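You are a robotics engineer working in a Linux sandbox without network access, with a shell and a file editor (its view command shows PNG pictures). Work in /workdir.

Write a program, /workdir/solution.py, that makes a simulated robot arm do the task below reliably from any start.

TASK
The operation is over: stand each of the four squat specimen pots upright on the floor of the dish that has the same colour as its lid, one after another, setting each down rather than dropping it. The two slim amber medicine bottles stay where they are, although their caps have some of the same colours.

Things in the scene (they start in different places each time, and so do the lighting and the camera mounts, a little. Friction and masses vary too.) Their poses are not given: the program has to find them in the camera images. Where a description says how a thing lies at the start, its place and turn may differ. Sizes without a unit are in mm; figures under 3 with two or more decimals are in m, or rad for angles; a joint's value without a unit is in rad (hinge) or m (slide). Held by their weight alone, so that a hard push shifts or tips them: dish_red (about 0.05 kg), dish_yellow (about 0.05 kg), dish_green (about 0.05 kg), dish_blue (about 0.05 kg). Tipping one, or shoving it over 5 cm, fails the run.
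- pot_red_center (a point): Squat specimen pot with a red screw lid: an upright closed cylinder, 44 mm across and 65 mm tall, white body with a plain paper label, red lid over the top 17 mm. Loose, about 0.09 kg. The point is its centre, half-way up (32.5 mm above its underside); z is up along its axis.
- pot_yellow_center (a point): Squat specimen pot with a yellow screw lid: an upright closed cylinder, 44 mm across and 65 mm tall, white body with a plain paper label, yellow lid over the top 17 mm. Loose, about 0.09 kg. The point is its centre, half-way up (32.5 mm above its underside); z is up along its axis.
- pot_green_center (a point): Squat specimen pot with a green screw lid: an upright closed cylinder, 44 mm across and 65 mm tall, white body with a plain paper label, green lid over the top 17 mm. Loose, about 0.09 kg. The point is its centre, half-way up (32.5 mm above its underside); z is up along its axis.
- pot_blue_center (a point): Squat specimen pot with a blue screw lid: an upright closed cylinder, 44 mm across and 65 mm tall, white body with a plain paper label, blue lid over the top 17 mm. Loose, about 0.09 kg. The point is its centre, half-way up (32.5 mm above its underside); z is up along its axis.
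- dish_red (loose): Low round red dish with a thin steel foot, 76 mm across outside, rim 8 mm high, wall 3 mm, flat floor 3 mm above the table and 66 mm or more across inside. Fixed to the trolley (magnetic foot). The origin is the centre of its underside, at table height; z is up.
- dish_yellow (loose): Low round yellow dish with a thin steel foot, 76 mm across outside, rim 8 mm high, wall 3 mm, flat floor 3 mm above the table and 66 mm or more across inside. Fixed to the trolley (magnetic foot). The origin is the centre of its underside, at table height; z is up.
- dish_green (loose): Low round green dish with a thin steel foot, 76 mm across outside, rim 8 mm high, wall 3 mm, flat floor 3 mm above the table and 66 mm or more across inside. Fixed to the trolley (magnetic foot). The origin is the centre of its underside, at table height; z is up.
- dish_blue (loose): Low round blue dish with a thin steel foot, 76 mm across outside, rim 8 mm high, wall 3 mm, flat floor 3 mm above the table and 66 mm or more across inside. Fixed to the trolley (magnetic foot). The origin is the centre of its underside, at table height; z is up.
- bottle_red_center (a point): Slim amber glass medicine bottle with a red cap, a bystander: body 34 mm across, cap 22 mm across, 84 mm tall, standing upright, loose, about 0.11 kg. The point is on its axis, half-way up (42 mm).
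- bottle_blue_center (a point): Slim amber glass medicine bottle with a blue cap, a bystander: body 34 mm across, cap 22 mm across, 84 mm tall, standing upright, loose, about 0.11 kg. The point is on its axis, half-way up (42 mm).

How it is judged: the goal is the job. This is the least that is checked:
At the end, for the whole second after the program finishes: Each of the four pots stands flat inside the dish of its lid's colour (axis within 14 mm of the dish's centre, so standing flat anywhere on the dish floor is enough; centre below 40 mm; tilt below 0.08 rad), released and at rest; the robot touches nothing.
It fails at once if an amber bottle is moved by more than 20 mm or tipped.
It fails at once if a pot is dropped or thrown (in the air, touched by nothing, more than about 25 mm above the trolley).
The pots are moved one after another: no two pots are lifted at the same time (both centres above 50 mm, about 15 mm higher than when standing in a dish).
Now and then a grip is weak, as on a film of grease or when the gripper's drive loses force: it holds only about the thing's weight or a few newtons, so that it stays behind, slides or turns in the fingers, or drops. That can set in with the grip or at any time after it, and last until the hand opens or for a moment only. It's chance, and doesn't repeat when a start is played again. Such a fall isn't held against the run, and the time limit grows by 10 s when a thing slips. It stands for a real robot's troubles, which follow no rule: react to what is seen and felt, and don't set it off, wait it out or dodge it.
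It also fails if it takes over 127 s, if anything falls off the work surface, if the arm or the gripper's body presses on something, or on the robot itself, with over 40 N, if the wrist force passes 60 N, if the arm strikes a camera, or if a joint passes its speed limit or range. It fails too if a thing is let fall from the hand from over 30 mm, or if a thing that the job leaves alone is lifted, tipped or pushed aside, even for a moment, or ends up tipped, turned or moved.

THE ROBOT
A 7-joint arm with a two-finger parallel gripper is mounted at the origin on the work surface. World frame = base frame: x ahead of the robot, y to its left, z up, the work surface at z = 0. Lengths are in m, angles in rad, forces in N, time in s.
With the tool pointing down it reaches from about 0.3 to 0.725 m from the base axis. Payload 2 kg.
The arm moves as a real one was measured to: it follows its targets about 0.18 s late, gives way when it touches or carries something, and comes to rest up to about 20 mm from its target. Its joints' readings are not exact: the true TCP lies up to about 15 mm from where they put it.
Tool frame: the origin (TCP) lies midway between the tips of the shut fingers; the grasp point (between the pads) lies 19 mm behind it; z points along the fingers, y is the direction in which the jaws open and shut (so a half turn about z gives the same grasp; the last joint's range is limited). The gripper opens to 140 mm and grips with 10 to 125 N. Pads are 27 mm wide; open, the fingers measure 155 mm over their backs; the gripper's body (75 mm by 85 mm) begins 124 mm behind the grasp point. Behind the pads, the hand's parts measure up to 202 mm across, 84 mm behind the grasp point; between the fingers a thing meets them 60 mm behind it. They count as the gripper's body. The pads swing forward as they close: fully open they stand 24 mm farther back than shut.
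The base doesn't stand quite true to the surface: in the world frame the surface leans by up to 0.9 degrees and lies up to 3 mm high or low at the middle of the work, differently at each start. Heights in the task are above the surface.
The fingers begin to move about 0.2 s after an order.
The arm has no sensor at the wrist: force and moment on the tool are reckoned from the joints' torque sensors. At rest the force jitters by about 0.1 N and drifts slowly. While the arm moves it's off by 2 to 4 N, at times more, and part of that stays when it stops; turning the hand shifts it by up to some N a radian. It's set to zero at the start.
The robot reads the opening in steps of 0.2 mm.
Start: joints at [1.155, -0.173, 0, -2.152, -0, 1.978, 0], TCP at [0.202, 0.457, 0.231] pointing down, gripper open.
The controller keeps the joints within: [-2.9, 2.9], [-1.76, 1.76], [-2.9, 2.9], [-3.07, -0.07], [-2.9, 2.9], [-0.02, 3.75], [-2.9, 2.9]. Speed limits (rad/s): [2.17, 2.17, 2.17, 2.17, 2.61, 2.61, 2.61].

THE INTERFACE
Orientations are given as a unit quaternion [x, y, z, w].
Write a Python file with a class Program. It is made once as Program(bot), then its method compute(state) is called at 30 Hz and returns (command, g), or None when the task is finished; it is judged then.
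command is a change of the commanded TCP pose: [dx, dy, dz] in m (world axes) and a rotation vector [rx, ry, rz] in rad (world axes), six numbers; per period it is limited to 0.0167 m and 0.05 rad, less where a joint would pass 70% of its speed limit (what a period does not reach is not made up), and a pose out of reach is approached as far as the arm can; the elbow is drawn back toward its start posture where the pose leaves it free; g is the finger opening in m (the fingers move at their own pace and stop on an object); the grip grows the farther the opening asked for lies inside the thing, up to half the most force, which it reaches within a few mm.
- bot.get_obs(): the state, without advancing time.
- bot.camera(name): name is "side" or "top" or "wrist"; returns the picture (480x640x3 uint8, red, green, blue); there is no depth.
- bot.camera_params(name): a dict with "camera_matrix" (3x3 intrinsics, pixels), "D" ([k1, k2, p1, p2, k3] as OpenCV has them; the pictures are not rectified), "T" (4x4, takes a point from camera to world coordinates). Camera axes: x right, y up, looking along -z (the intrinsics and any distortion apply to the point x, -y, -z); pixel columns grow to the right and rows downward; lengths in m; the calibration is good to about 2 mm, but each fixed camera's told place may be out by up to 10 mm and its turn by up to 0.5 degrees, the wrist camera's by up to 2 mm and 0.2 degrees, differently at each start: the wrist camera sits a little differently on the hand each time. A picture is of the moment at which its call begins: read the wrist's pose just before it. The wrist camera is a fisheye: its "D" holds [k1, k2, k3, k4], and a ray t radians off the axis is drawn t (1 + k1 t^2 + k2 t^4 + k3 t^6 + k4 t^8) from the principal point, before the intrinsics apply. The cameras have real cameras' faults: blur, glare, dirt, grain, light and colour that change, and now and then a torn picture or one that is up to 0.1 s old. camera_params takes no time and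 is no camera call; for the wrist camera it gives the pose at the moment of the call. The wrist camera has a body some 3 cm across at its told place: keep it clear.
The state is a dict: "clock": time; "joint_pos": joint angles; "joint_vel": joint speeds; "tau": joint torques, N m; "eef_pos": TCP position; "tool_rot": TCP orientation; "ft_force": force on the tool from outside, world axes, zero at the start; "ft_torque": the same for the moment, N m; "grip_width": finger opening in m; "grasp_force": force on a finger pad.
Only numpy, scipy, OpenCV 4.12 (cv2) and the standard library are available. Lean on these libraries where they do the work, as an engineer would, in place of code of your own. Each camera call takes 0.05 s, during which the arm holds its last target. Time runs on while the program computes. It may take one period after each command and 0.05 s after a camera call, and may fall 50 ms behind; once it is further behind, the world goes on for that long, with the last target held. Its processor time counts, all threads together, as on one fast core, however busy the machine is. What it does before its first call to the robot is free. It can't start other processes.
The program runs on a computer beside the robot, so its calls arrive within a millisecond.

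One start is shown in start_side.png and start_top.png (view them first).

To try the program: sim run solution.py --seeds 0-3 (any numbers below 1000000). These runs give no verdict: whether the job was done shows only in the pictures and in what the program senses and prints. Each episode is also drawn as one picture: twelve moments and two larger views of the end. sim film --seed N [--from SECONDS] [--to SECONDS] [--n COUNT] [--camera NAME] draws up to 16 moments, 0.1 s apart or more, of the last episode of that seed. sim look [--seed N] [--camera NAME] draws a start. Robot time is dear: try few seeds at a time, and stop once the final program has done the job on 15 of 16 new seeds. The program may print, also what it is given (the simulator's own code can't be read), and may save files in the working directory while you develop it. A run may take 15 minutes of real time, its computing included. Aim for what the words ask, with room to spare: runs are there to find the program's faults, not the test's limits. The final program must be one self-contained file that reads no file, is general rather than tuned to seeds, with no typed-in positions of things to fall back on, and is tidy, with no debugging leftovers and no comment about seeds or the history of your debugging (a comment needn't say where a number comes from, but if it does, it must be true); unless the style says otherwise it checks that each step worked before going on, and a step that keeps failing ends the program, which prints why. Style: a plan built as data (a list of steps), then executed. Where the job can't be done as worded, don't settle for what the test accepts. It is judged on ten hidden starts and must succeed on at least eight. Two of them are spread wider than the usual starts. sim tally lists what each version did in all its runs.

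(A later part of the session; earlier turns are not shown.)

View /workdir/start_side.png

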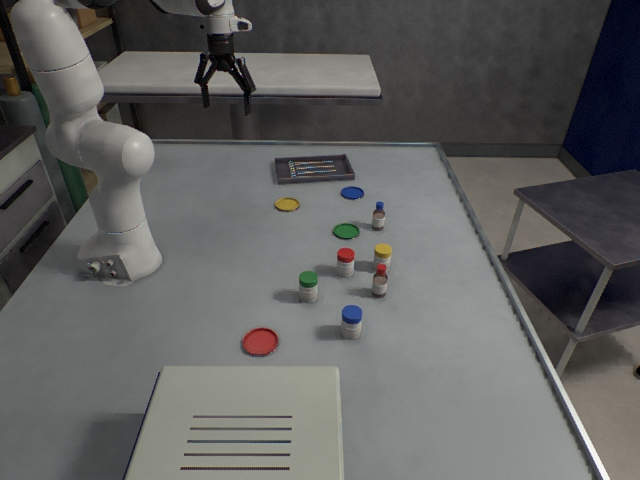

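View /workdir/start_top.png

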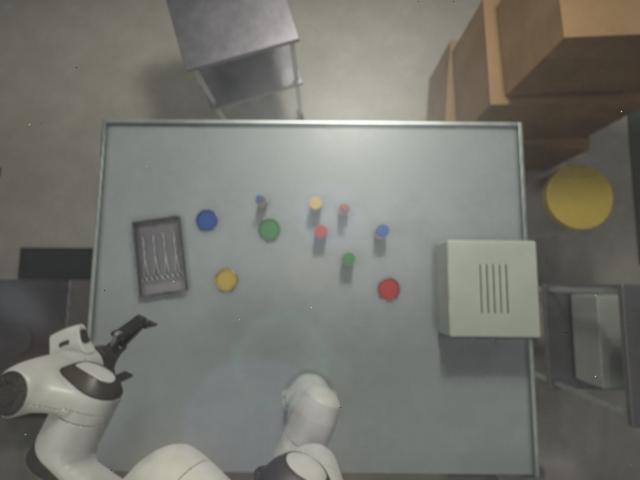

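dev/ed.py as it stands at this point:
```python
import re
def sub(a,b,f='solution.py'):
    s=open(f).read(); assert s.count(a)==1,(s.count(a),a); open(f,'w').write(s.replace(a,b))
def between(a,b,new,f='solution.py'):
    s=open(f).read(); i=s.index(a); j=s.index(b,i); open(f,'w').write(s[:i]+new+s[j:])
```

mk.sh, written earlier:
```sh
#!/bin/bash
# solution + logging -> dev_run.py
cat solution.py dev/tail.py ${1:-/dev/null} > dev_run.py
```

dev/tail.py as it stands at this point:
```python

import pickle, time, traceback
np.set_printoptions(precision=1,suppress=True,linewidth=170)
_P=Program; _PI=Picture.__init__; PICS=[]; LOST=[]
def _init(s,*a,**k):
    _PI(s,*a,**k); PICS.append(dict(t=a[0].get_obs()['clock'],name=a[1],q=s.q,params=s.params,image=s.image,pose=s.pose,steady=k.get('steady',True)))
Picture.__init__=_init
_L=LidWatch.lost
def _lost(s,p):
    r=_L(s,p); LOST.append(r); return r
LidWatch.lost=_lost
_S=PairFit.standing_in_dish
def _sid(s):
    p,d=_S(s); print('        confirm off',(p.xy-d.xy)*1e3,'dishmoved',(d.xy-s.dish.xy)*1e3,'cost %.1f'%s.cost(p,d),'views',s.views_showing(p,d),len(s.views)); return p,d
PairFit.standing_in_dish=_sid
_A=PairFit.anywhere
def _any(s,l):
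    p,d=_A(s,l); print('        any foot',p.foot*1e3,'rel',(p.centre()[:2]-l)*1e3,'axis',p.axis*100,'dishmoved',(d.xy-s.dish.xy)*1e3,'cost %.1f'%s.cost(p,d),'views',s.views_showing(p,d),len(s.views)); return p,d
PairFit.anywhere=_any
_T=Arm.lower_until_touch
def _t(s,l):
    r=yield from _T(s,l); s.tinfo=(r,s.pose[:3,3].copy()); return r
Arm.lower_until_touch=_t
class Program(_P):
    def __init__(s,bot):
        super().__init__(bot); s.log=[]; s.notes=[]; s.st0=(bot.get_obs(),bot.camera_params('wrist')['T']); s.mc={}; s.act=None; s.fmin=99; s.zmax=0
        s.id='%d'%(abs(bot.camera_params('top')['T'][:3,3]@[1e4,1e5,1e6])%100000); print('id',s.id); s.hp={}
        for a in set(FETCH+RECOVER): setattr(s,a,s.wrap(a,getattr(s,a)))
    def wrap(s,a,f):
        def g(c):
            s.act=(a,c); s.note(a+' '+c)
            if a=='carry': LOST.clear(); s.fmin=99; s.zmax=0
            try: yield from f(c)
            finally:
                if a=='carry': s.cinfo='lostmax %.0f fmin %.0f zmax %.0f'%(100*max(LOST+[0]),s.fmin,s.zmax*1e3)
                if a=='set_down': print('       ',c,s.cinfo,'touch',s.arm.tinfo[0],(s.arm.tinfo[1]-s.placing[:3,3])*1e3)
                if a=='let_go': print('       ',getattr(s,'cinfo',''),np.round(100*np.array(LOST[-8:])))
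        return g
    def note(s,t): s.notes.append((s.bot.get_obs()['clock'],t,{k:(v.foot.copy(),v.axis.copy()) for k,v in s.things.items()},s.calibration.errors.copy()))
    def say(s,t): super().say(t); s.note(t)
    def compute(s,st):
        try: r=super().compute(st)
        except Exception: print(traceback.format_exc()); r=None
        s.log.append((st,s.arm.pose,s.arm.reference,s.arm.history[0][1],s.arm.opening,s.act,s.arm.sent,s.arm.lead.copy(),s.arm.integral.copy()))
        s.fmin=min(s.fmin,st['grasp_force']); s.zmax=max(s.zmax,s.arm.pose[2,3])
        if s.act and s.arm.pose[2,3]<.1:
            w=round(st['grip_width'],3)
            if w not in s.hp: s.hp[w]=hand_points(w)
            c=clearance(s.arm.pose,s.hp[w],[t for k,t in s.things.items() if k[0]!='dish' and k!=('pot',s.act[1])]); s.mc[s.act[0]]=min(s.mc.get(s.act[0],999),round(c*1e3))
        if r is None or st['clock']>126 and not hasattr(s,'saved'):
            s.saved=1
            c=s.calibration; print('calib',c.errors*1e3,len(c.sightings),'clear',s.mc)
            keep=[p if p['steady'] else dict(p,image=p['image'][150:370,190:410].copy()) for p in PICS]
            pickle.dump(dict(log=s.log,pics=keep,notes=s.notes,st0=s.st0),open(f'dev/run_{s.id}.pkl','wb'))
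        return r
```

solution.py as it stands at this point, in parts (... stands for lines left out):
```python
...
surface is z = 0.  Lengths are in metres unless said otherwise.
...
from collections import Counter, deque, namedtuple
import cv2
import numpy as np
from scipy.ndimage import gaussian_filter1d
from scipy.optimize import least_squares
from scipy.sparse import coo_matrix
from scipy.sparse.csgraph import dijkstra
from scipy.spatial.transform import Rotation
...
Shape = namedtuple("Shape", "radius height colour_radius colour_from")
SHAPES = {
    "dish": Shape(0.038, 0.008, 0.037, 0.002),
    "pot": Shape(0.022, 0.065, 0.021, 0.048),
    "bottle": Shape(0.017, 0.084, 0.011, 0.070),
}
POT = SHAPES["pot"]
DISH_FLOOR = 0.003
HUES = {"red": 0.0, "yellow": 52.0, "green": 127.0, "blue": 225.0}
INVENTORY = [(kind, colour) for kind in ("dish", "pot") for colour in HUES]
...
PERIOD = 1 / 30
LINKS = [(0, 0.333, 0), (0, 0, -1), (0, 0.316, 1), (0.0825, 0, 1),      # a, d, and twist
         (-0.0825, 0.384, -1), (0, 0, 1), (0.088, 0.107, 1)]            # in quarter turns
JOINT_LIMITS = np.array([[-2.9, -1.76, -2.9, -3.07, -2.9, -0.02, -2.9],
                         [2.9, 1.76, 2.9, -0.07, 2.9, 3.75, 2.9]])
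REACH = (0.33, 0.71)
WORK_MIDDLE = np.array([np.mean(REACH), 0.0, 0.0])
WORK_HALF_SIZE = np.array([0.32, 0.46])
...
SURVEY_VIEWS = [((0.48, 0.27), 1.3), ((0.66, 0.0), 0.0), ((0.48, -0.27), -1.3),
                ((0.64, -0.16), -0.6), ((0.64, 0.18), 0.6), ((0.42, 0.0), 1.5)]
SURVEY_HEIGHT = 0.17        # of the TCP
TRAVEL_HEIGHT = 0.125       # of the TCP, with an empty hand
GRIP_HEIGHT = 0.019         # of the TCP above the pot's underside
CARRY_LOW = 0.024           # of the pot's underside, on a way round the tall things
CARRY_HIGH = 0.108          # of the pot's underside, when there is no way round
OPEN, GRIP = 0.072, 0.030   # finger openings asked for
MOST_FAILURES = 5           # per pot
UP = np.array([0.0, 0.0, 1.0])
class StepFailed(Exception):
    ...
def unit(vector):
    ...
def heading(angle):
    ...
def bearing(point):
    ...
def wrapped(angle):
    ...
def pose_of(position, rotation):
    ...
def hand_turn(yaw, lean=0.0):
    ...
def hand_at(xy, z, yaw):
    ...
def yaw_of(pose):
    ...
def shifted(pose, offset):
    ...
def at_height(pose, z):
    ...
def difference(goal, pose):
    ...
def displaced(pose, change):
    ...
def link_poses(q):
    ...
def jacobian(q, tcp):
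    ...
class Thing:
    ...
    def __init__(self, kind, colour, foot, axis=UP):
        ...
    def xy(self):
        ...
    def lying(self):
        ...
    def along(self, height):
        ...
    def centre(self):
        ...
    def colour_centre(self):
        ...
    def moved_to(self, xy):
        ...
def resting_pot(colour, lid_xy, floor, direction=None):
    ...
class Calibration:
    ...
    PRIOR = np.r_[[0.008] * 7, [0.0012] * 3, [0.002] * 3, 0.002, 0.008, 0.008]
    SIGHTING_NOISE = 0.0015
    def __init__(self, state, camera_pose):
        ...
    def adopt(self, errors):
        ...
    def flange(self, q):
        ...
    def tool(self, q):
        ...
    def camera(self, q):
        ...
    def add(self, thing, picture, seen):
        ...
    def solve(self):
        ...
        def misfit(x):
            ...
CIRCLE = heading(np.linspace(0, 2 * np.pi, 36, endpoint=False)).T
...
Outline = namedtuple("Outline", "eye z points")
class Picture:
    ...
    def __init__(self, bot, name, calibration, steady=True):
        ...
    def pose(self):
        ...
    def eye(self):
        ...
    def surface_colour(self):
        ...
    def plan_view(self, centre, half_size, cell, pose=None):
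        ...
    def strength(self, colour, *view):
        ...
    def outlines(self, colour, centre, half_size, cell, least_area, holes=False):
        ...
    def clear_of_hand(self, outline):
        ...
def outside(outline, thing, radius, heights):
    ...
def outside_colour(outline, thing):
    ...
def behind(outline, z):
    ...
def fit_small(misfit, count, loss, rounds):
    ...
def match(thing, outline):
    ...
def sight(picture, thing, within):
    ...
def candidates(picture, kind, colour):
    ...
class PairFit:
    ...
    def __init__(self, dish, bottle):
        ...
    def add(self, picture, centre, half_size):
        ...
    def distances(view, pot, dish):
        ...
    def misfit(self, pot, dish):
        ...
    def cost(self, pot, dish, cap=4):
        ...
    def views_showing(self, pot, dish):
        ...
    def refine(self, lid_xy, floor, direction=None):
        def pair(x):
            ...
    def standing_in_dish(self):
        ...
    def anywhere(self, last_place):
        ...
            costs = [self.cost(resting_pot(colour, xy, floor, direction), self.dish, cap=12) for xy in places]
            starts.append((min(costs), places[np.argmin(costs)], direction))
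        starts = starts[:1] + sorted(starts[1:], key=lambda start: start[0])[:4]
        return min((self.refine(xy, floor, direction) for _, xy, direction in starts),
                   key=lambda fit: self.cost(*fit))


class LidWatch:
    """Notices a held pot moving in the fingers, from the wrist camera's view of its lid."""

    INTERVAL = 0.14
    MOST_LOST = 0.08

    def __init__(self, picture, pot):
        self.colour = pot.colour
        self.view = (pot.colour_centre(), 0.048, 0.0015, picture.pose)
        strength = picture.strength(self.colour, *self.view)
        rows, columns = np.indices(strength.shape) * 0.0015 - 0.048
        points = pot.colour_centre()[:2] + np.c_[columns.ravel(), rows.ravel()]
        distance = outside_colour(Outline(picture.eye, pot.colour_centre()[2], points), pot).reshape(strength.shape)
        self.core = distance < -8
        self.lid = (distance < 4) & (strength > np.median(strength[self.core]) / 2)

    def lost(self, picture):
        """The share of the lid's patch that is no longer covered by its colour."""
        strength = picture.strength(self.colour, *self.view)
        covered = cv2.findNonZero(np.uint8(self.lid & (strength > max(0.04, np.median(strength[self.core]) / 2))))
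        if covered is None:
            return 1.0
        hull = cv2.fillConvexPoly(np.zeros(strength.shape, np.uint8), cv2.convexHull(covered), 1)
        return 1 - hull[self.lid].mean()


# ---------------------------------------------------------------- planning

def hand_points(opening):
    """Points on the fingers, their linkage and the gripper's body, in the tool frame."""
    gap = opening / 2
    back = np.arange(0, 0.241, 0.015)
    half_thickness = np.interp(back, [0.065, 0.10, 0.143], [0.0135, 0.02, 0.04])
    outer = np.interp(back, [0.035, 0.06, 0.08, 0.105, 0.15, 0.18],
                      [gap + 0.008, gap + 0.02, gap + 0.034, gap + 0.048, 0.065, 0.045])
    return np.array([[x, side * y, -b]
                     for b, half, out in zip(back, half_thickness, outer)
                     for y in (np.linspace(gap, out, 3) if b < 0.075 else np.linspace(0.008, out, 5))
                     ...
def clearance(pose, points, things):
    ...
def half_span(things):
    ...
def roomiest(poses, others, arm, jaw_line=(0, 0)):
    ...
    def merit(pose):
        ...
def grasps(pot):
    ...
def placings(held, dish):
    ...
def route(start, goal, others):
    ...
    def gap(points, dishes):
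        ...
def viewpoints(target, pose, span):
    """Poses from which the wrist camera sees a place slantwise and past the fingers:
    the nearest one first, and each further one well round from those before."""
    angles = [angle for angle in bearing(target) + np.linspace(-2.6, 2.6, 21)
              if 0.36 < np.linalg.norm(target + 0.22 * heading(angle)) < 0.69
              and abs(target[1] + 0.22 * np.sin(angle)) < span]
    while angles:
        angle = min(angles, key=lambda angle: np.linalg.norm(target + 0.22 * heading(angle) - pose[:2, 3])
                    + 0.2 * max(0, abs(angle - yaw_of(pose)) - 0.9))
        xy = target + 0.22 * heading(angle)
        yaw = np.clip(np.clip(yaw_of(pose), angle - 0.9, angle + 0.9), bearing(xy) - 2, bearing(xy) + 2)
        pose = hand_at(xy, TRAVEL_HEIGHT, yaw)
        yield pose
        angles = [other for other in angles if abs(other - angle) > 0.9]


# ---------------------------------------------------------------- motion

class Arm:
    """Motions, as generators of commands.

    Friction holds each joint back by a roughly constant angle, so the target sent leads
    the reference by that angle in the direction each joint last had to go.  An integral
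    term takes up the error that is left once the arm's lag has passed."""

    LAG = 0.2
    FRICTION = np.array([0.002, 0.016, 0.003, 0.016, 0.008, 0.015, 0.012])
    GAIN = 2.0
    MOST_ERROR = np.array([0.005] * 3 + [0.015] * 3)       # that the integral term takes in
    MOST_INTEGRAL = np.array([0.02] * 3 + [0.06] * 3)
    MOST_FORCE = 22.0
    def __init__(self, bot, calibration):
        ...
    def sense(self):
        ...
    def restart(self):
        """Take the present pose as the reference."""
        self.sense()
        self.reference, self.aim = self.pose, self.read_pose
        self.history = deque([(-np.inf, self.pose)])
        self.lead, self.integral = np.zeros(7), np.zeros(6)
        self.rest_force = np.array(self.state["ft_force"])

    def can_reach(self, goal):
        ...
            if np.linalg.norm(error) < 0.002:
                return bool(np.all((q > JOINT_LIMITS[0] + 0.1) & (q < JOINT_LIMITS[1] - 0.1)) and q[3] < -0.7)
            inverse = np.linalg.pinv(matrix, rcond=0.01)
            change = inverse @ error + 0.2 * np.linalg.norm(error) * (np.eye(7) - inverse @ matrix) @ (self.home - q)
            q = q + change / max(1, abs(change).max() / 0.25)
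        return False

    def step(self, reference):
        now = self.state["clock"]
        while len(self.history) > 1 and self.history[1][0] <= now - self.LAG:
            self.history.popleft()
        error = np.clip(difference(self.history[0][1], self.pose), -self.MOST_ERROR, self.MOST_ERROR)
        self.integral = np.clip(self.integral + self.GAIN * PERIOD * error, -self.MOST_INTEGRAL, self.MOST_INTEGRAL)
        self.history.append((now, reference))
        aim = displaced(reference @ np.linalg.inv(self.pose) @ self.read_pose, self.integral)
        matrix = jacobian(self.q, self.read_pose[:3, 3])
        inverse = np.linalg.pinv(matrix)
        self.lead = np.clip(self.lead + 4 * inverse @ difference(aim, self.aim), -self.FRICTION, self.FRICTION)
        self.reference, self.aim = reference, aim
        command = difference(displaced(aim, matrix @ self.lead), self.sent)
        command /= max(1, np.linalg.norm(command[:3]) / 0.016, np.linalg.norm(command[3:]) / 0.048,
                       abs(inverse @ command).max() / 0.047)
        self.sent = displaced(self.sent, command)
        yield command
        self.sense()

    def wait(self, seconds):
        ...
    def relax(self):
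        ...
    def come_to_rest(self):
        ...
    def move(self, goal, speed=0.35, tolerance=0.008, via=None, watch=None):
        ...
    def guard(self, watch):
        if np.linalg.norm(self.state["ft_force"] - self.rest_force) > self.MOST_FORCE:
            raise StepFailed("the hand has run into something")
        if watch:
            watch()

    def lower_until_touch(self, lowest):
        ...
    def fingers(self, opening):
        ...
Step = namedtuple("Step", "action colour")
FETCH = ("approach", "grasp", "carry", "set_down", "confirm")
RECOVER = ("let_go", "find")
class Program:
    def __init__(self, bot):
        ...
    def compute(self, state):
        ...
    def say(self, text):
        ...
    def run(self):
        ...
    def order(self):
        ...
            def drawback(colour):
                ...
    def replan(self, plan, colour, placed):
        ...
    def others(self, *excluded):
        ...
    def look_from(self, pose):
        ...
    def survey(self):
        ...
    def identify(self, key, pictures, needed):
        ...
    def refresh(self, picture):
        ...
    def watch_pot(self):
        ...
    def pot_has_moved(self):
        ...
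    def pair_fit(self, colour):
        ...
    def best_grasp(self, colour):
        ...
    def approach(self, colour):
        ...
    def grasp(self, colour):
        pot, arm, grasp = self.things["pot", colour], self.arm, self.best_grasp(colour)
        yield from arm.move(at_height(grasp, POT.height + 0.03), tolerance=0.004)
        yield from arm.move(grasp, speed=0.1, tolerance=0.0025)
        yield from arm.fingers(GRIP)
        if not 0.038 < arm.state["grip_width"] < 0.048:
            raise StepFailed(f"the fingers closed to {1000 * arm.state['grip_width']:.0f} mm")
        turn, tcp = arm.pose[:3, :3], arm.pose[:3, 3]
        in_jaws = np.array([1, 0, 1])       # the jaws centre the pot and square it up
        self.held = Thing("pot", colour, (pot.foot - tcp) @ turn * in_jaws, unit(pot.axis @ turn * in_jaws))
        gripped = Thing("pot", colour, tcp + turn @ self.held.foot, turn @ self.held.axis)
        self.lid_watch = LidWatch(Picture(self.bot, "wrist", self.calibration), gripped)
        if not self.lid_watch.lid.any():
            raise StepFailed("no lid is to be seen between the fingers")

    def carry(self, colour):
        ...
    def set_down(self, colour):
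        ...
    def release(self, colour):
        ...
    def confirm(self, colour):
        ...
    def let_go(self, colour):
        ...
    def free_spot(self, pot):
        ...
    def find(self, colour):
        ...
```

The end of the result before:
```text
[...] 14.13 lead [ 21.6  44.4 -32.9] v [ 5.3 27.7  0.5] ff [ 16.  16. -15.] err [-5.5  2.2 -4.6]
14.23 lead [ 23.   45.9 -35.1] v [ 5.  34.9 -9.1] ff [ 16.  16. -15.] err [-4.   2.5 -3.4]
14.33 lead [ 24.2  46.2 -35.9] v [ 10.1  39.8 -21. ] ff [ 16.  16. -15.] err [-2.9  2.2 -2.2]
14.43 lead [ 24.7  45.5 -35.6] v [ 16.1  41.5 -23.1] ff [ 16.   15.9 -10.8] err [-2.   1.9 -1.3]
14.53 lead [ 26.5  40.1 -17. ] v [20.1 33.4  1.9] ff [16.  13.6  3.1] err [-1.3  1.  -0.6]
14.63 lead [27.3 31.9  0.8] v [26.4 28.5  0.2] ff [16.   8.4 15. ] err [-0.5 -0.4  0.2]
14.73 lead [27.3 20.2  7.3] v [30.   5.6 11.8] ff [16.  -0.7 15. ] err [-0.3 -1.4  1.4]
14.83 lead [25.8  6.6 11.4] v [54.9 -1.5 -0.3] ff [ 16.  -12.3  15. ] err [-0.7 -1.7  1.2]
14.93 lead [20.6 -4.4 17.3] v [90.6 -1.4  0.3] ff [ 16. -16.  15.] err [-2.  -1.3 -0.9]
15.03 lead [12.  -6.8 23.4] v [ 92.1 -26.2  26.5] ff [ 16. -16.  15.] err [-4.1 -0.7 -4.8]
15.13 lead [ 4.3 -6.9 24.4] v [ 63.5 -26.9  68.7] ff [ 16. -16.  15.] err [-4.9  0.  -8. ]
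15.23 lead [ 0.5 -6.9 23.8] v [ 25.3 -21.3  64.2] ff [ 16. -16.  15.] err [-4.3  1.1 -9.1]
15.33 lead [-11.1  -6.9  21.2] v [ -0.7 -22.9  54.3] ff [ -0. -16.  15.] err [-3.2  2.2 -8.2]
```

```bash
cd /workdir; cat > dev/id3.py <<'E'
import numpy as np,cv2
from scipy.ndimage import gaussian_filter1d as gf
np.set_printoptions(precision=1,suppress=True,linewidth=190)
A=np.load('dev/A.npy');t=A[:,0];lead=A[:,1:8];v=A[:,8:15];q=A[:,15:22];u=q+lead
acc=np.gradient(gf(v,.7,axis=0),t,axis=0)
img=np.full((1200,1800,3),255,np.uint8)
for k,j in enumerate((1,3,5)):
    m=abs(v[:,j])>.02
    for d in(0,.033,.066,.1,.133):
        y=np.interp(t-d,t,u[:,j])-q[:,j]
        X=np.c_[v[:,j],np.sign(v[:,j]),np.ones(len(t)),acc[:,[1,3,5]]];x=np.linalg.lstsq(X[m],y[m],rcond=None)[0];print(j+1,d,x*1e3,np.std((X@x-y)[m])*1e3)
        if d==.066: r=y-X@x+x[1]*np.sign(v[:,j])+x[2]
    for i in np.flatnonzero(m):
        c=(255,0,0) if v[i,j]>0 else (0,0,255)
        cv2.circle(img,(int((q[i,j]-q[:,j].min())/np.ptp(q[:,j])*880),int(200+400*k-r[i]*4000)),2,c,-1)
        cv2.circle(img,(900+int(min(abs(v[i,j]),.5)*1700),int(200+400*k-r[i]*4000)),2,c,-1)
    for z in(-80,0,80): cv2.line(img,(0,200+400*k+z),(1800,200+400*k+z),(180,180,180))
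    print(q[:,j].min(),q[:,j].max())
cv2.imwrite('m.png',img)
E
python3 dev/id3.py
```

View /workdir/m.png

```text
2 0 [248.7   9.   -6.4  30.   -9.7  -9.1] 10.343201307235262
2 0.033 [216.4  10.   -6.4  24.6 -10.5  -8.3] 9.550641266716433
2 0.066 [183.9  10.6  -6.4  19.2 -10.6  -7.2] 9.099860985678978
2 0.1 [150.7  10.9  -6.4  13.5  -9.8  -5.8] 8.983883093108961
2 0.133 [118.5  10.7  -6.3   8.2  -8.4  -4.8] 9.12438253221642
-0.5184080969338686 0.4772450619623667
4 0 [235.9  13.3   2.8   5.1  16.4   4.3] 13.6720233260862
4 0.033 [203.9  13.8   2.7   1.5  12.7   5.5] 13.037660967590645
4 0.066 [171.4  14.1   2.7  -1.3   9.2   6.3] 12.701963766352462
4 0.1 [137.8  14.2   2.5  -3.4   5.6   6.6] 12.610239255126748
4 0.133 [105.   13.9   2.3  -5.    2.7   6.6] 12.703874946481971
-2.583980084966831 -1.2785238934676124
6 0 [216.1  11.3  -7.5   5.4  -5.4  10.9] 10.33251515651989
6 0.033 [184.8  11.9  -7.5   4.4  -3.    8.6] 9.680379507867205
6 0.066 [152.9  12.3  -7.4   3.6  -1.1   6.1] 9.336749588618476
6 0.1 [119.4  12.6  -7.3   2.8   0.3   3.7] 9.200828596161626
6 0.133 [86.9 12.6 -7.2  2.2  1.4  1.7] 9.193506024092766
1.751330056036464 2.2456000899173745
```

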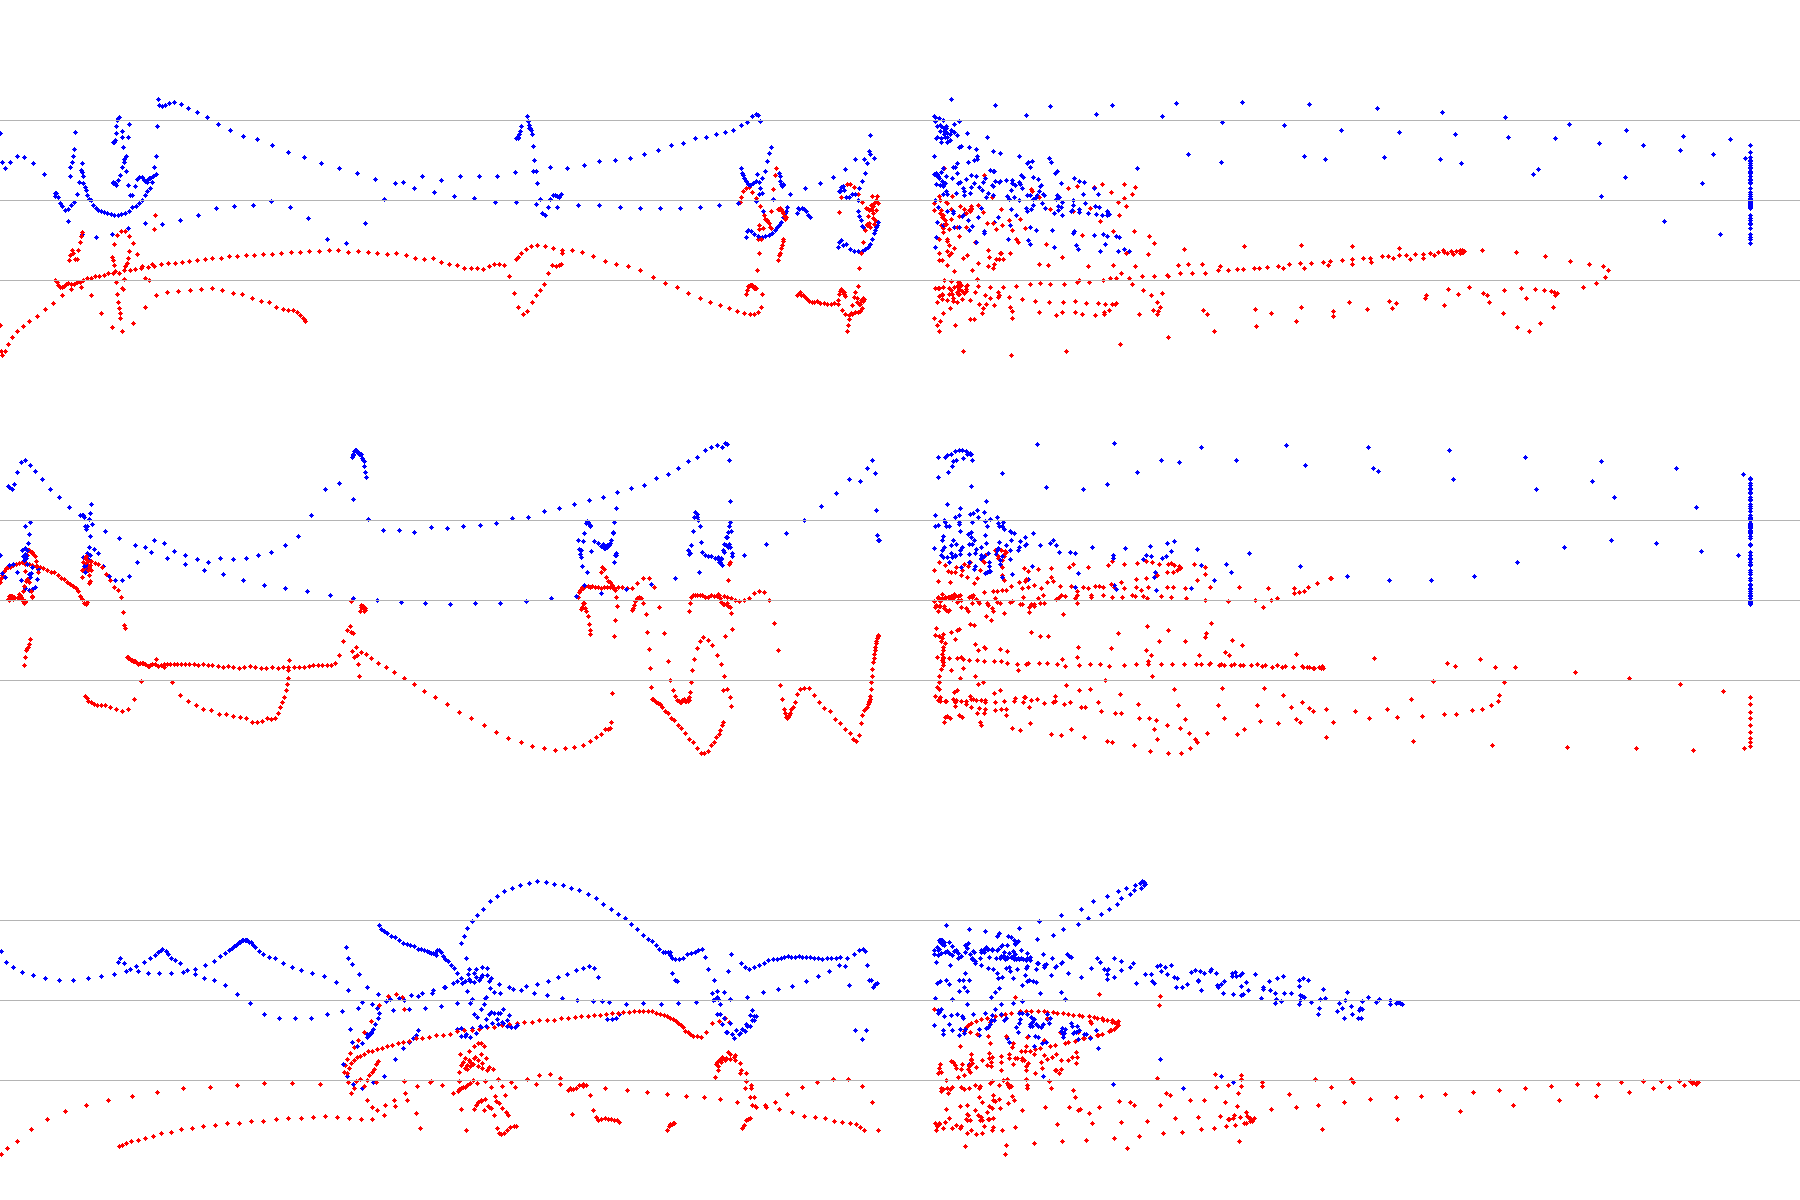

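```bash
cd /workdir; cat > dev/tune.py <<'E'
import numpy as np,itertools
rng=np.random.default_rng(0);N=120
G=np.array(list(itertools.product([0,.4,.8,1.2],[0,.05,.1],[1.5,2.5,3.5,5],[0,5,9,13],[0,1],[.15,.2,.25])),float)
kp,kd,ki,b,onint,lag=[G[:,i:i+1] for i in range(6)]
m=rng.uniform(.008,.022,N);tau=rng.uniform(.13,.18,N);dl=rng.integers(2,4,N);fk=rng.uniform(4,18,N);fs=fk+rng.uniform(2,8,N)
sh=(len(G),N);q=np.zeros(sh);v=q.copy();I=q.copy();ld=q.copy();pa=q.copy();U=[q.copy()]*4;Rf=[np.zeros(N)]*12;r0=np.zeros(N);bias=np.zeros(N)
peak=[];settle=[];late=[];li=np.round(lag*30).astype(int)[:,0]
for mv in range(4):
    d=rng.uniform(-150,150,N)*rng.choice([1,.3],N);nb=rng.uniform(-12,12,N);E=[]
    for k in range(90):
        s=min(1,k/33);r=r0+d*s*s*(3-2*s);Rf=Rf[1:]+[r];bias+=(nb-bias)*.1;H=np.array(Rf)
        e=H[-1-li]-q;ev=(H[-1-li]-H[-2-li])*30-v;I+=ki/30*e;a=r+I*onint;ld=np.clip(ld+4*(a-pa),-b,b);pa=a
        U=U[1:]+[r+I+ld+kp*e+kd*ev];u=np.where(dl==2,U[-3],U[-4])
        for _ in range(5):
            f=u+bias-q-tau*v;fr=fk+(fs-fk)*np.exp(-abs(v)/15);v2=v+f/m/150;v=np.sign(v2)*np.maximum(0,abs(v2)-fr/m/150);q=q+v/150
        E.append(abs(Rf[-7]-q))
    r0=r;E=np.array(E);peak.append(np.percentile(E[:50].max(0),85,axis=1));ok=np.array([E[k:k+6].max(0)<4 for k in range(39,84)]+[np.ones(sh,bool)]);settle.append(ok.argmax(0).mean(1)/30);late.append(np.percentile(E[60:].max(0),90,axis=1))
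p,s,l=[np.mean(x,0) for x in(peak,settle,late)];sc=p/10+s*3+l/5
np.set_printoptions(precision=2,suppress=True)
for i in np.argsort(sc)[:15]: print(G[i],'peak %.1f settle %.2f late %.1f'%(p[i],s[i],l[i]))
for g in([0,0,2.5,13,1,.2],[0,0,2.5,0,0,.2],[0,0,3.5,0,0,.2]):
    i=np.flatnonzero((G==g).all(1))[0];print(G[i],'peak %.1f settle %.2f late %.1f'%(p[i],s[i],l[i]))
E
python3 dev/tune.py
```

```text
[0.8  0.1  3.5  9.   1.   0.25] peak 10.1 settle 0.02 late 2.6
[1.2  0.1  3.5  9.   1.   0.25] peak 9.6 settle 0.02 late 2.9
[ 0.8   0.1   2.5  13.    1.    0.25] peak 8.9 settle 0.02 late 3.2
[1.2  0.1  2.5  9.   1.   0.25] peak 9.7 settle 0.03 late 2.8
[0.8  0.1  5.   9.   1.   0.25] peak 9.7 settle 0.02 late 3.1
[ 1.2   0.1   2.5  13.    1.    0.25] peak 8.8 settle 0.03 late 3.5
[ 0.4   0.1   2.5  13.    1.    0.25] peak 9.4 settle 0.03 late 3.1
[1.2  0.1  5.   5.   1.   0.25] peak 11.3 settle 0.01 late 2.7
[ 1.2   0.1   1.5  13.    1.    0.25] peak 7.9 settle 0.07 late 3.5
[0.8  0.1  5.   5.   1.   0.25] peak 12.2 settle 0.01 late 2.4
[0.8  0.1  2.5  9.   1.   0.25] peak 10.6 settle 0.04 late 2.9
[1.2  0.1  5.   9.   0.   0.25] peak 11.3 settle 0.02 late 2.8
[1.2  0.1  3.5  9.   0.   0.25] peak 11.5 settle 0.03 late 2.5
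[0.8  0.1  5.   9.   0.   0.25] peak 11.6 settle 0.02 late 2.6
[0.8  0.1  3.5  9.   0.   0.25] peak 11.6 settle 0.04 late 2.4
[ 0.   0.   2.5 13.   1.   0.2] peak 14.9 settle 0.46 late 11.5
[0.  0.  2.5 0.  0.  0.2] peak 21.2 settle 0.79 late 12.2
[0.  0.  3.5 0.  0.  0.2] peak 22.7 settle 1.02 late 13.8
```

```bash
cd /workdir; cat > dev/e3.py <<'E'
from ed import *
between('    Friction holds each joint','    MOST_FORCE','''    Friction holds each joint back, so the target sent leads the reference in the direction
    each joint last had to go.  A PID loop takes up the rest: it compares the hand's pose
    with the reference after lags that stand for the arm's own."""

    LAGS = (0.075, 0.075, 0.075)
    FRICTION = np.array([0.001, 0.009, 0.002, 0.009, 0.006, 0.009, 0.009])
    KP, KI, KD = 0.7, 3.0, 0.08
    MOST_ERROR = np.array([0.012] * 3 + [0.04] * 3)        # that the loop acts on
    MOST_INTEGRAL = np.array([0.02] * 3 + [0.06] * 3)
''')
sub('''        self.history = deque([(-np.inf, self.pose)])
        self.lead, self.integral = np.zeros(7), np.zeros(6)
''','''        self.lagged, self.clock = [self.pose] * len(self.LAGS), self.state["clock"] - PERIOD
        self.lead, self.error, self.integral = np.zeros(7), np.zeros(6), np.zeros(6)
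''')
between('    def step(','        aim = displaced','''    def step(self, reference):
        self.sense()
        elapsed, self.clock = max(self.state["clock"] - self.clock, PERIOD), self.state["clock"]
        expected = self.reference
        for i, lag in enumerate(self.LAGS):
            share = elapsed / (elapsed + lag) if elapsed < 3 * PERIOD else 1 - np.exp(-elapsed / lag)
            expected = self.lagged[i] = displaced(self.lagged[i], share * difference(expected, self.lagged[i]))
        error = np.clip(difference(expected, self.pose), -self.MOST_ERROR, self.MOST_ERROR)
        push = self.KP * error + self.KD * (error - self.error) / elapsed
        self.error = error
        self.integral = np.clip(self.integral + self.KI * PERIOD * error, -self.MOST_INTEGRAL, self.MOST_INTEGRAL)
''')
sub("share = elapsed / (elapsed + lag) if elapsed < 3 * PERIOD else 1 - np.exp(-elapsed / lag)","share = 1 - np.exp(-elapsed / lag)")
sub("LAGS = (0.075, 0.075, 0.075)","LAGS = (0.08, 0.08, 0.08)")
sub('displaced(aim, matrix @ self.lead)','displaced(aim, matrix @ self.lead + push)')
sub('''        for _ in range(5):
            self.integral[:] = 0
            yield from self.step(self.reference)
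''','''        for _ in range(3):
            yield from self.send(self.aim)
''')
between('        command = difference(displaced(aim','    def wait(','''        yield from self.send(displaced(aim, matrix @ self.lead + push))

    def send(self, target):
        """One period's command toward a target, cut so that the controller loses none of it."""
        command = difference(target, self.sent)
        joint_steps = np.linalg.pinv(jacobian(self.q, self.read_pose[:3, 3])) @ command
        command /= max(1, np.linalg.norm(command[:3]) / 0.016, np.linalg.norm(command[3:]) / 0.048,
                       abs(joint_steps).max() / 0.045)
        self.sent = displaced(self.sent, command)
        yield command
        self.sense()

''')
sub('''        inverse = np.linalg.pinv(matrix)
        self.lead = np.clip(self.lead + 4 * inverse @ difference(aim, self.aim), -self.FRICTION, self.FRICTION)
''','''        joint_steps = np.linalg.pinv(matrix) @ difference(aim, self.aim)
        self.lead = np.clip(self.lead + 4 * joint_steps, -self.FRICTION, self.FRICTION)
''')
between('class LidWatch','# ------','''class LidWatch:
    """Notices a held pot moving in the fingers: the wrist camera then shows the pale surface
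    or the pot's white body where the lid was.  Shadows on the lid make it dark, not pale."""

    INTERVAL = 0.14
    MOST_LOST = 0.06
    HALF_SIZE, CELL = 0.048, 0.001

    def __init__(self, picture, pot):
        centre = pot.colour_centre()
        self.colour, self.view = pot.colour, (centre, self.HALF_SIZE, self.CELL, picture.pose)
        strength = picture.strength(self.colour, *self.view)
        rows, columns = np.indices(strength.shape) * self.CELL - self.HALF_SIZE
        grid = Outline(picture.eye, centre[2], centre[:2] + np.c_[columns.ravel(), rows.ravel()])
        distance = outside_colour(grid, pot).reshape(strength.shape)
        self.core = distance < -8
        self.seen = np.percentile(strength[self.core], 75) > 0.05
        near_lid = np.uint8((distance < 3) & ~self.pale(picture))
        self.lid = cv2.erode(near_lid, np.ones((3, 3))) > 0

    def pale(self, picture):
        whiteness = (picture.plan_view(*self.view) / picture.white).min(axis=2)
        strength = picture.strength(self.colour, *self.view)
        return ((whiteness > np.percentile(whiteness[self.core], 60) + 0.15)
                & (strength < 0.6 * np.percentile(strength[self.core], 75)))

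    def lost(self, picture):
        """The share of the lid's place that now looks pale."""
        return self.pale(picture)[self.lid].mean()


''')
sub('if not self.lid_watch.lid.any():','if not self.lid_watch.seen:')
E
PYTHONPATH=dev python3 dev/e3.py; sed -i 's/s.arm.history\[0\]\[1\]/s.arm.lagged[-1]/' dev/tail.py
cat > dev/t6.py <<'E'
__name__='x';exec(open('dev/t5.py').read())
for i in sys.argv[1:]:
  for ref,pot,F in frames(i):
    w=LidWatch(ref,pot);print(i,pot.colour,'%.1f'%ref.t,w.lid.sum(),' '.join('%.0f'%(100*w.lost(p)) for p in F))
E
python3 dev/t6.py shadow 12612;  dev/mk.sh dev/x2.py; sim run dev_run.py --seeds 3
```

```text
shadow green 13.5 1706 0 0 0 0 0 0 0 0 0 0 0 0 0 1 1 1 1 2 2 2
shadow green 29.8 1909 0 0 0 0 1 2 2 2 1 0 0 0 0 1 2 4 5 5 5
shadow green 45.9 1676 0 0 0 0 0 0 0 0 0 0 0 1 1 1 1 1
shadow green 60.6 1696 0 0 0 0 0 0
shadow green 74.6 1701 0 0 0 0 0 0 0 0 0 0 1 2 4 4
12612 blue 13.2 1705 0 0 0 0 0 0 0 0 0 0 0 0 0 0 0 0 0 0 0 0 0 0 0 0 0 0
12612 green 26.3 1759 0 0 0 0 0 0 0 0 0 0 0 0 0 0 0 0 0 0 0 0 0 0 0 0 0 0 0 0 0 0 0 0 0
12612 yellow 52.6 1820 0 0 0 0 0 0 0 0 0 0 0 0 0 0 0 0 0 0 0 0 0 0 0 0 0 0 0 0 0 0 0 0 0 0 0 0
12612 red 68.4 1773 0 0 0 0 0 0 0 0 0 0 0 0 0 0 0 0 0 1 0 0 0 0 0 0 0 0 0 0 0 0 0 0 0 0 2 2 2 2 2 2 2 2 2
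seed 3: ran (28.33 s)
  peaks (forces smoothed over 0.04 s; joint_speed as a share of its limit): {'wrist_N': 1.52, 'joint_speed': 0.49}
  printed:
    id 15741
    0.0 3.7 [-0.4  2.6 -1.5 -4.3  5.7 13.3]
    3.7 0.7 [ 0.4  0.7 -0.3  4.   6.6  0.4]
    4.4 1.4 [-0.1 -1.3  0.9 -1.7 -1.2 -1.2]
         [ 0.2  0.  -0.2  0.4 -0.4  1.4]
    6.5 0.6 [  2.2  -1.1   2.5  -6.3 -12.8  -1.4]
    8.3 [-1.  -2.5  0.6 -0.3  0.4  1.4]
    [-2.5  0.3  0.5  1.4  6.  -0.4]
    9.5 3.0 [  2.   -3.9  -1.5  -0.3  -1.6 -33. ]
    12.5 0.8 [ 1.3  0.2  1.5  3.  -5.2 -1.4]
    13.3 1.4 [ 0.2  0.3  1.7  2.9 -0.1 -0.3]
         [ 0.6  0.8  1.8  4.1 -1.1  0.2]
    15.4 0.6 [  4.    1.5   1.4   6.1 -13.6   1.5]
    17.6 [-0.3 -1.2  1.7 -1.  -4.3  0.9]
    [-0.4  0.   3.6  0.5  1.2 -0.2]
    18.9 2.0 [-0.3  1.3 -3.6 -6.7  0.1 11.7]
    20.9 0.7 [-0.6  0.7  1.  -1.9  9.   1. ]
    21.6 1.3 [-1.4  0.4  1.   2.1  2.8  0. ]
         [ 0.4  0.7  1.4  2.8 -2.4  2.5]
    23.6 0.6 [  1.8   0.8   2.7   3.6 -12.3  -1.4]
    25.8 [ 0.7 -2.9 -0.2 -0.8  0.3 -1. ]
    [-1.  -0.3  3.3 -0.9  1.9  0.1]
    calib [0. 0. 0. 0. 0. 0. 0. 0. 0. 0. 0. 0. 0. 0. 0. 0.] 0 clear {}
seed 3 drawn, picture: /workdir/pics/film_8_3.png
1 run
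```

```bash
cd /workdir; sed -i 's/(distance < 3) & ~self.pale/(distance < 1) \& ~self.pale/; s/cv2.erode(near_lid, np.ones((3, 3)))/cv2.erode(near_lid, np.ones((5, 5)))/; s/MOST_LOST = 0.06/MOST_LOST = 0.05/' solution.py; python3 dev/t6.py shadow 12612; sed -i "s/s.id='%d'%(abs(bot.camera_params('top')\['T'\]\[:3,3\]@\[1e4,1e5,1e6\])%100000)/s.id='%d_%s'%(abs(bot.camera_params('top')['T'][:3,3]@[1e4,1e5,1e6])%100000,TAG)/" dev/tail.py; echo 'echo "TAG=\"$(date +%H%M)\"" >> dev_run.py' >> dev/mk.sh; dev/mk.sh;  time sim run dev_run.py --seeds 0,2,3,4
```

```text
shadow green 13.5 1389 0 0 0 0 0 0 0 0 0 0 0 0 0 0 0 0 0 0 0 0
shadow green 29.8 1488 0 0 0 0 0 0 0 0 0 0 0 0 0 0 0 0 0 0 0
shadow green 45.9 1353 0 0 0 0 0 0 0 0 0 0 0 0 0 0 0 0
shadow green 60.6 1357 0 0 0 0 0 0
shadow green 74.6 1350 0 0 0 0 0 0 0 0 0 0 0 0 0 0
12612 blue 13.2 1391 0 0 0 0 0 0 0 0 0 0 0 0 0 0 0 0 0 0 0 0 0 0 0 0 0 0
12612 green 26.3 1409 0 0 0 0 0 0 0 0 0 0 0 0 0 0 0 0 0 0 0 0 0 0 0 0 0 0 0 0 0 0 0 0 0
12612 yellow 52.6 1435 0 0 0 0 0 0 0 0 0 0 0 0 0 0 0 0 0 0 0 0 0 0 0 0 0 0 0 0 0 0 0 0 0 0 0 0
12612 red 68.4 1417 0 0 0 0 0 0 0 0 0 0 0 0 0 0 0 0 0 0 0 0 0 0 0 0 0 0 0 0 0 0 0 0 0 0 0 0 0 0 0 0 0 0 0
seed 0: ran (76.38 s, 0.72 s of it while the program computed)
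  peaks (forces smoothed over 0.04 s; joint_speed as a share of its limit): {'wrist_N': 8.01, 'joint_speed': 0.44}
  printed:
    id 93494_0625
            blue lostmax 0 fmin 62 zmax 48 touch True [ 0.7  0.2 -1.8]
            confirm off [ 2.5 -1.5] dishmoved [0.3 1.5] cost 0.4 views 1 1
     29.7 s  the blue pot stands in its dish
            red lostmax 0 fmin 62 zmax 48 touch True [ 0.  -0.2 -0.6]
            confirm off [-1.6 -1. ] dishmoved [-0.1  1.4] cost 4.4 views 1 1
     45.2 s  the red pot stands in its dish
            green lostmax 0 fmin 62 zmax 49 touch True [ 0.7  0.3 -0.2]
            confirm off [ 1.5 -0.6] dishmoved [-0.5  2.4] cost 2.9 views 1 1
     61.4 s  the green pot stands in its dish
            yellow lostmax 0 fmin 62 zmax 47 touch True [-0.6  0.  -0.3]
            confirm off [-1.4 -0.5] dishmoved [ 0.2 -0.8] cost 3.4 views 1 1
     75.0 s  the yellow pot stands in its dish
     75.0 s  done
    calib [  0.1   5.7  -0.2  -9.   17.2  -1.6 -21.3  -0.1   0.7  -0.4   1.1  -1.6   0.2  -1.6  -5.6   3.1] 41 clear {'grasp': 36, 'carry': 30, 'set_down': 34}
seed 2: ran (90.94 s, 0.84 s of it while the program computed)
  peaks (forces smoothed over 0.04 s; joint_speed as a share of its limit): {'wrist_N': 10.45, 'joint_speed': 0.42}
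  printed:
    id 20070_0625
     19.5 s  carry green failed: the pot is slipping in the fingers
            lostmax 7 fmin 62 zmax 50 [2. 0. 0. 0. 0. 3. 6. 7.]
            any foot [358.3 337.7   1.5] rel [4.2 9.9] axis [  0.   0. 100.] dishmoved [-0.9 -0.9] cost 3.5 views 2 2
     27.0 s  found the green pot again, standing
            green lostmax 1 fmin 59 zmax 47 touch True [ 0.4  0.  -2.4]
            confirm off [3.6 0.8] dishmoved [3.6 1.1] cost 2.7 views 1 1
     43.2 s  the green pot stands in its dish
            yellow lostmax 0 fmin 62 zmax 48 touch True [-0.3 -0.1 -1.5]
            confirm off [-1.3 -1.3] dishmoved [1.5 0.8] cost 3.4 views 1 1
     58.8 s  the yellow pot stands in its dish
            red lostmax 2 fmin 62 zmax 51 touch True [ 0.2 -0.5 -1.7]
            confirm off [ 2.4 -0.5] dishmoved [-0.2 -0.7] cost 1.9 views 1 1
     75.5 s  the red pot stands in its dish
            blue lostmax 0 fmin 14 zmax 47 touch True [ 1.5 -0.6 -2.5]
            confirm off [0.6 1.6] dishmoved [ 1.2 -0.7] cost 2.6 views 1 1
     89.5 s  the blue pot stands in its dish
     89.5 s  done
    calib [ -0.    4.    2.4 -10.3  15.7  -5.4 -22.4   0.3   1.    0.2  -0.5   0.9   0.7   0.1 -10.1   2. ] 55 clear {'grasp': 29, 'carry': 30, 'let_go': 152, 'set_down': 33}
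seed 3: ran (68.63 s, 0.72 s of it while the program computed)
  peaks (forces smoothed over 0.04 s; joint_speed as a share of its limit): {'wrist_N': 9.95, 'joint_speed': 0.35}
  printed:
    id 15741_0625
            red lostmax 0 fmin 62 zmax 49 touch True [ 0.1 -0.3 -1.1]
            confirm off [-0.6 -4. ] dishmoved [0.9 1.5] cost 2.9 views 1 1
     23.8 s  the red pot stands in its dish
            green lostmax 3 fmin 62 zmax 48 touch True [ 1.   0.1 -0.8]
            confirm off [-2.2 -2.2] dishmoved [-0.1  0.7] cost 4.7 views 1 1
     40.3 s  the green pot stands in its dish
            yellow lostmax 0 fmin 14 zmax 47 touch True [ 1.5 -1.1 -5.5]
            confirm off [0.1 0.6] dishmoved [ 1.7 -0.3] cost 2.4 views 1 1
     55.2 s  the yellow pot stands in its dish
            blue lostmax 0 fmin 8 zmax 48 touch True [-0.5  0.2  3.1]
            confirm off [-1.3  1.8] dishmoved [ 1.6 -1.4] cost 1.9 views 1 1
     67.2 s  the blue pot stands in its dish
     67.2 s  done
    calib [ -0.    7.6  -5.1  -4.7  17.3 -10.7 -19.9   0.3  -0.3  -0.2   0.4  -0.6   0.4  -0.3  -2.5  12.6] 44 clear {'grasp': 36, 'carry': 38, 'set_down': 61}
seed 4: ran (70.93 s, 0.43 s of it while the program computed)
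  peaks (forces smoothed over 0.04 s; joint_speed as a share of its limit): {'wrist_N': 8.89, 'joint_speed': 0.36}
  printed:
    id 15721_0625
            green lostmax 0 fmin 62 zmax 49 touch True [ 0.9 -0.2 -1. ]
            confirm off [ 1.5 -1.9] dishmoved [-0.3  2.9] cost 2.1 views 1 1
     21.3 s  the green pot stands in its dish
            yellow lostmax 0 fmin 62 zmax 47 touch True [ 0.3 -0.4 -0.8]
            confirm off [0.8 0.3] dishmoved [-0.3 -0. ] cost 3.0 views 1 1
     33.5 s  the yellow pot stands in its dish
            red lostmax 0 fmin 62 zmax 47 touch True [0.6 0.2 0.5]
            confirm off [1.2 0.6] dishmoved [0.9 0.3] cost 0.9 views 1 1
     53.3 s  the red pot stands in its dish
            blue lostmax 0 fmin 62 zmax 47 touch True [ 1.   0.7 -0.8]
            confirm off [1.  0.1] dishmoved [0.3 1.4] cost 1.1 views 1 1
     69.5 s  the blue pot stands in its dish
     69.5 s  done
    calib [ -0.    4.5   0.   -9.2  15.4  -3.2 -17.6  -0.1  -0.5  -0.6   0.2  -1.4   0.2  -1.3   1.1  -7.2] 41 clear {'grasp': 45, 'carry': 41, 'set_down': 34}
seed 0 drawn, picture: /workdir/pics/film_12_0.png
seed 2 drawn, picture: /workdir/pics/film_12_2.png
seed 3 drawn, picture: /workdir/pics/film_12_3.png
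seed 4 drawn, picture: /workdir/pics/film_12_4.png
4 run

real	4m55.518s
user	0m0.049s
sys	0m0.008s
```

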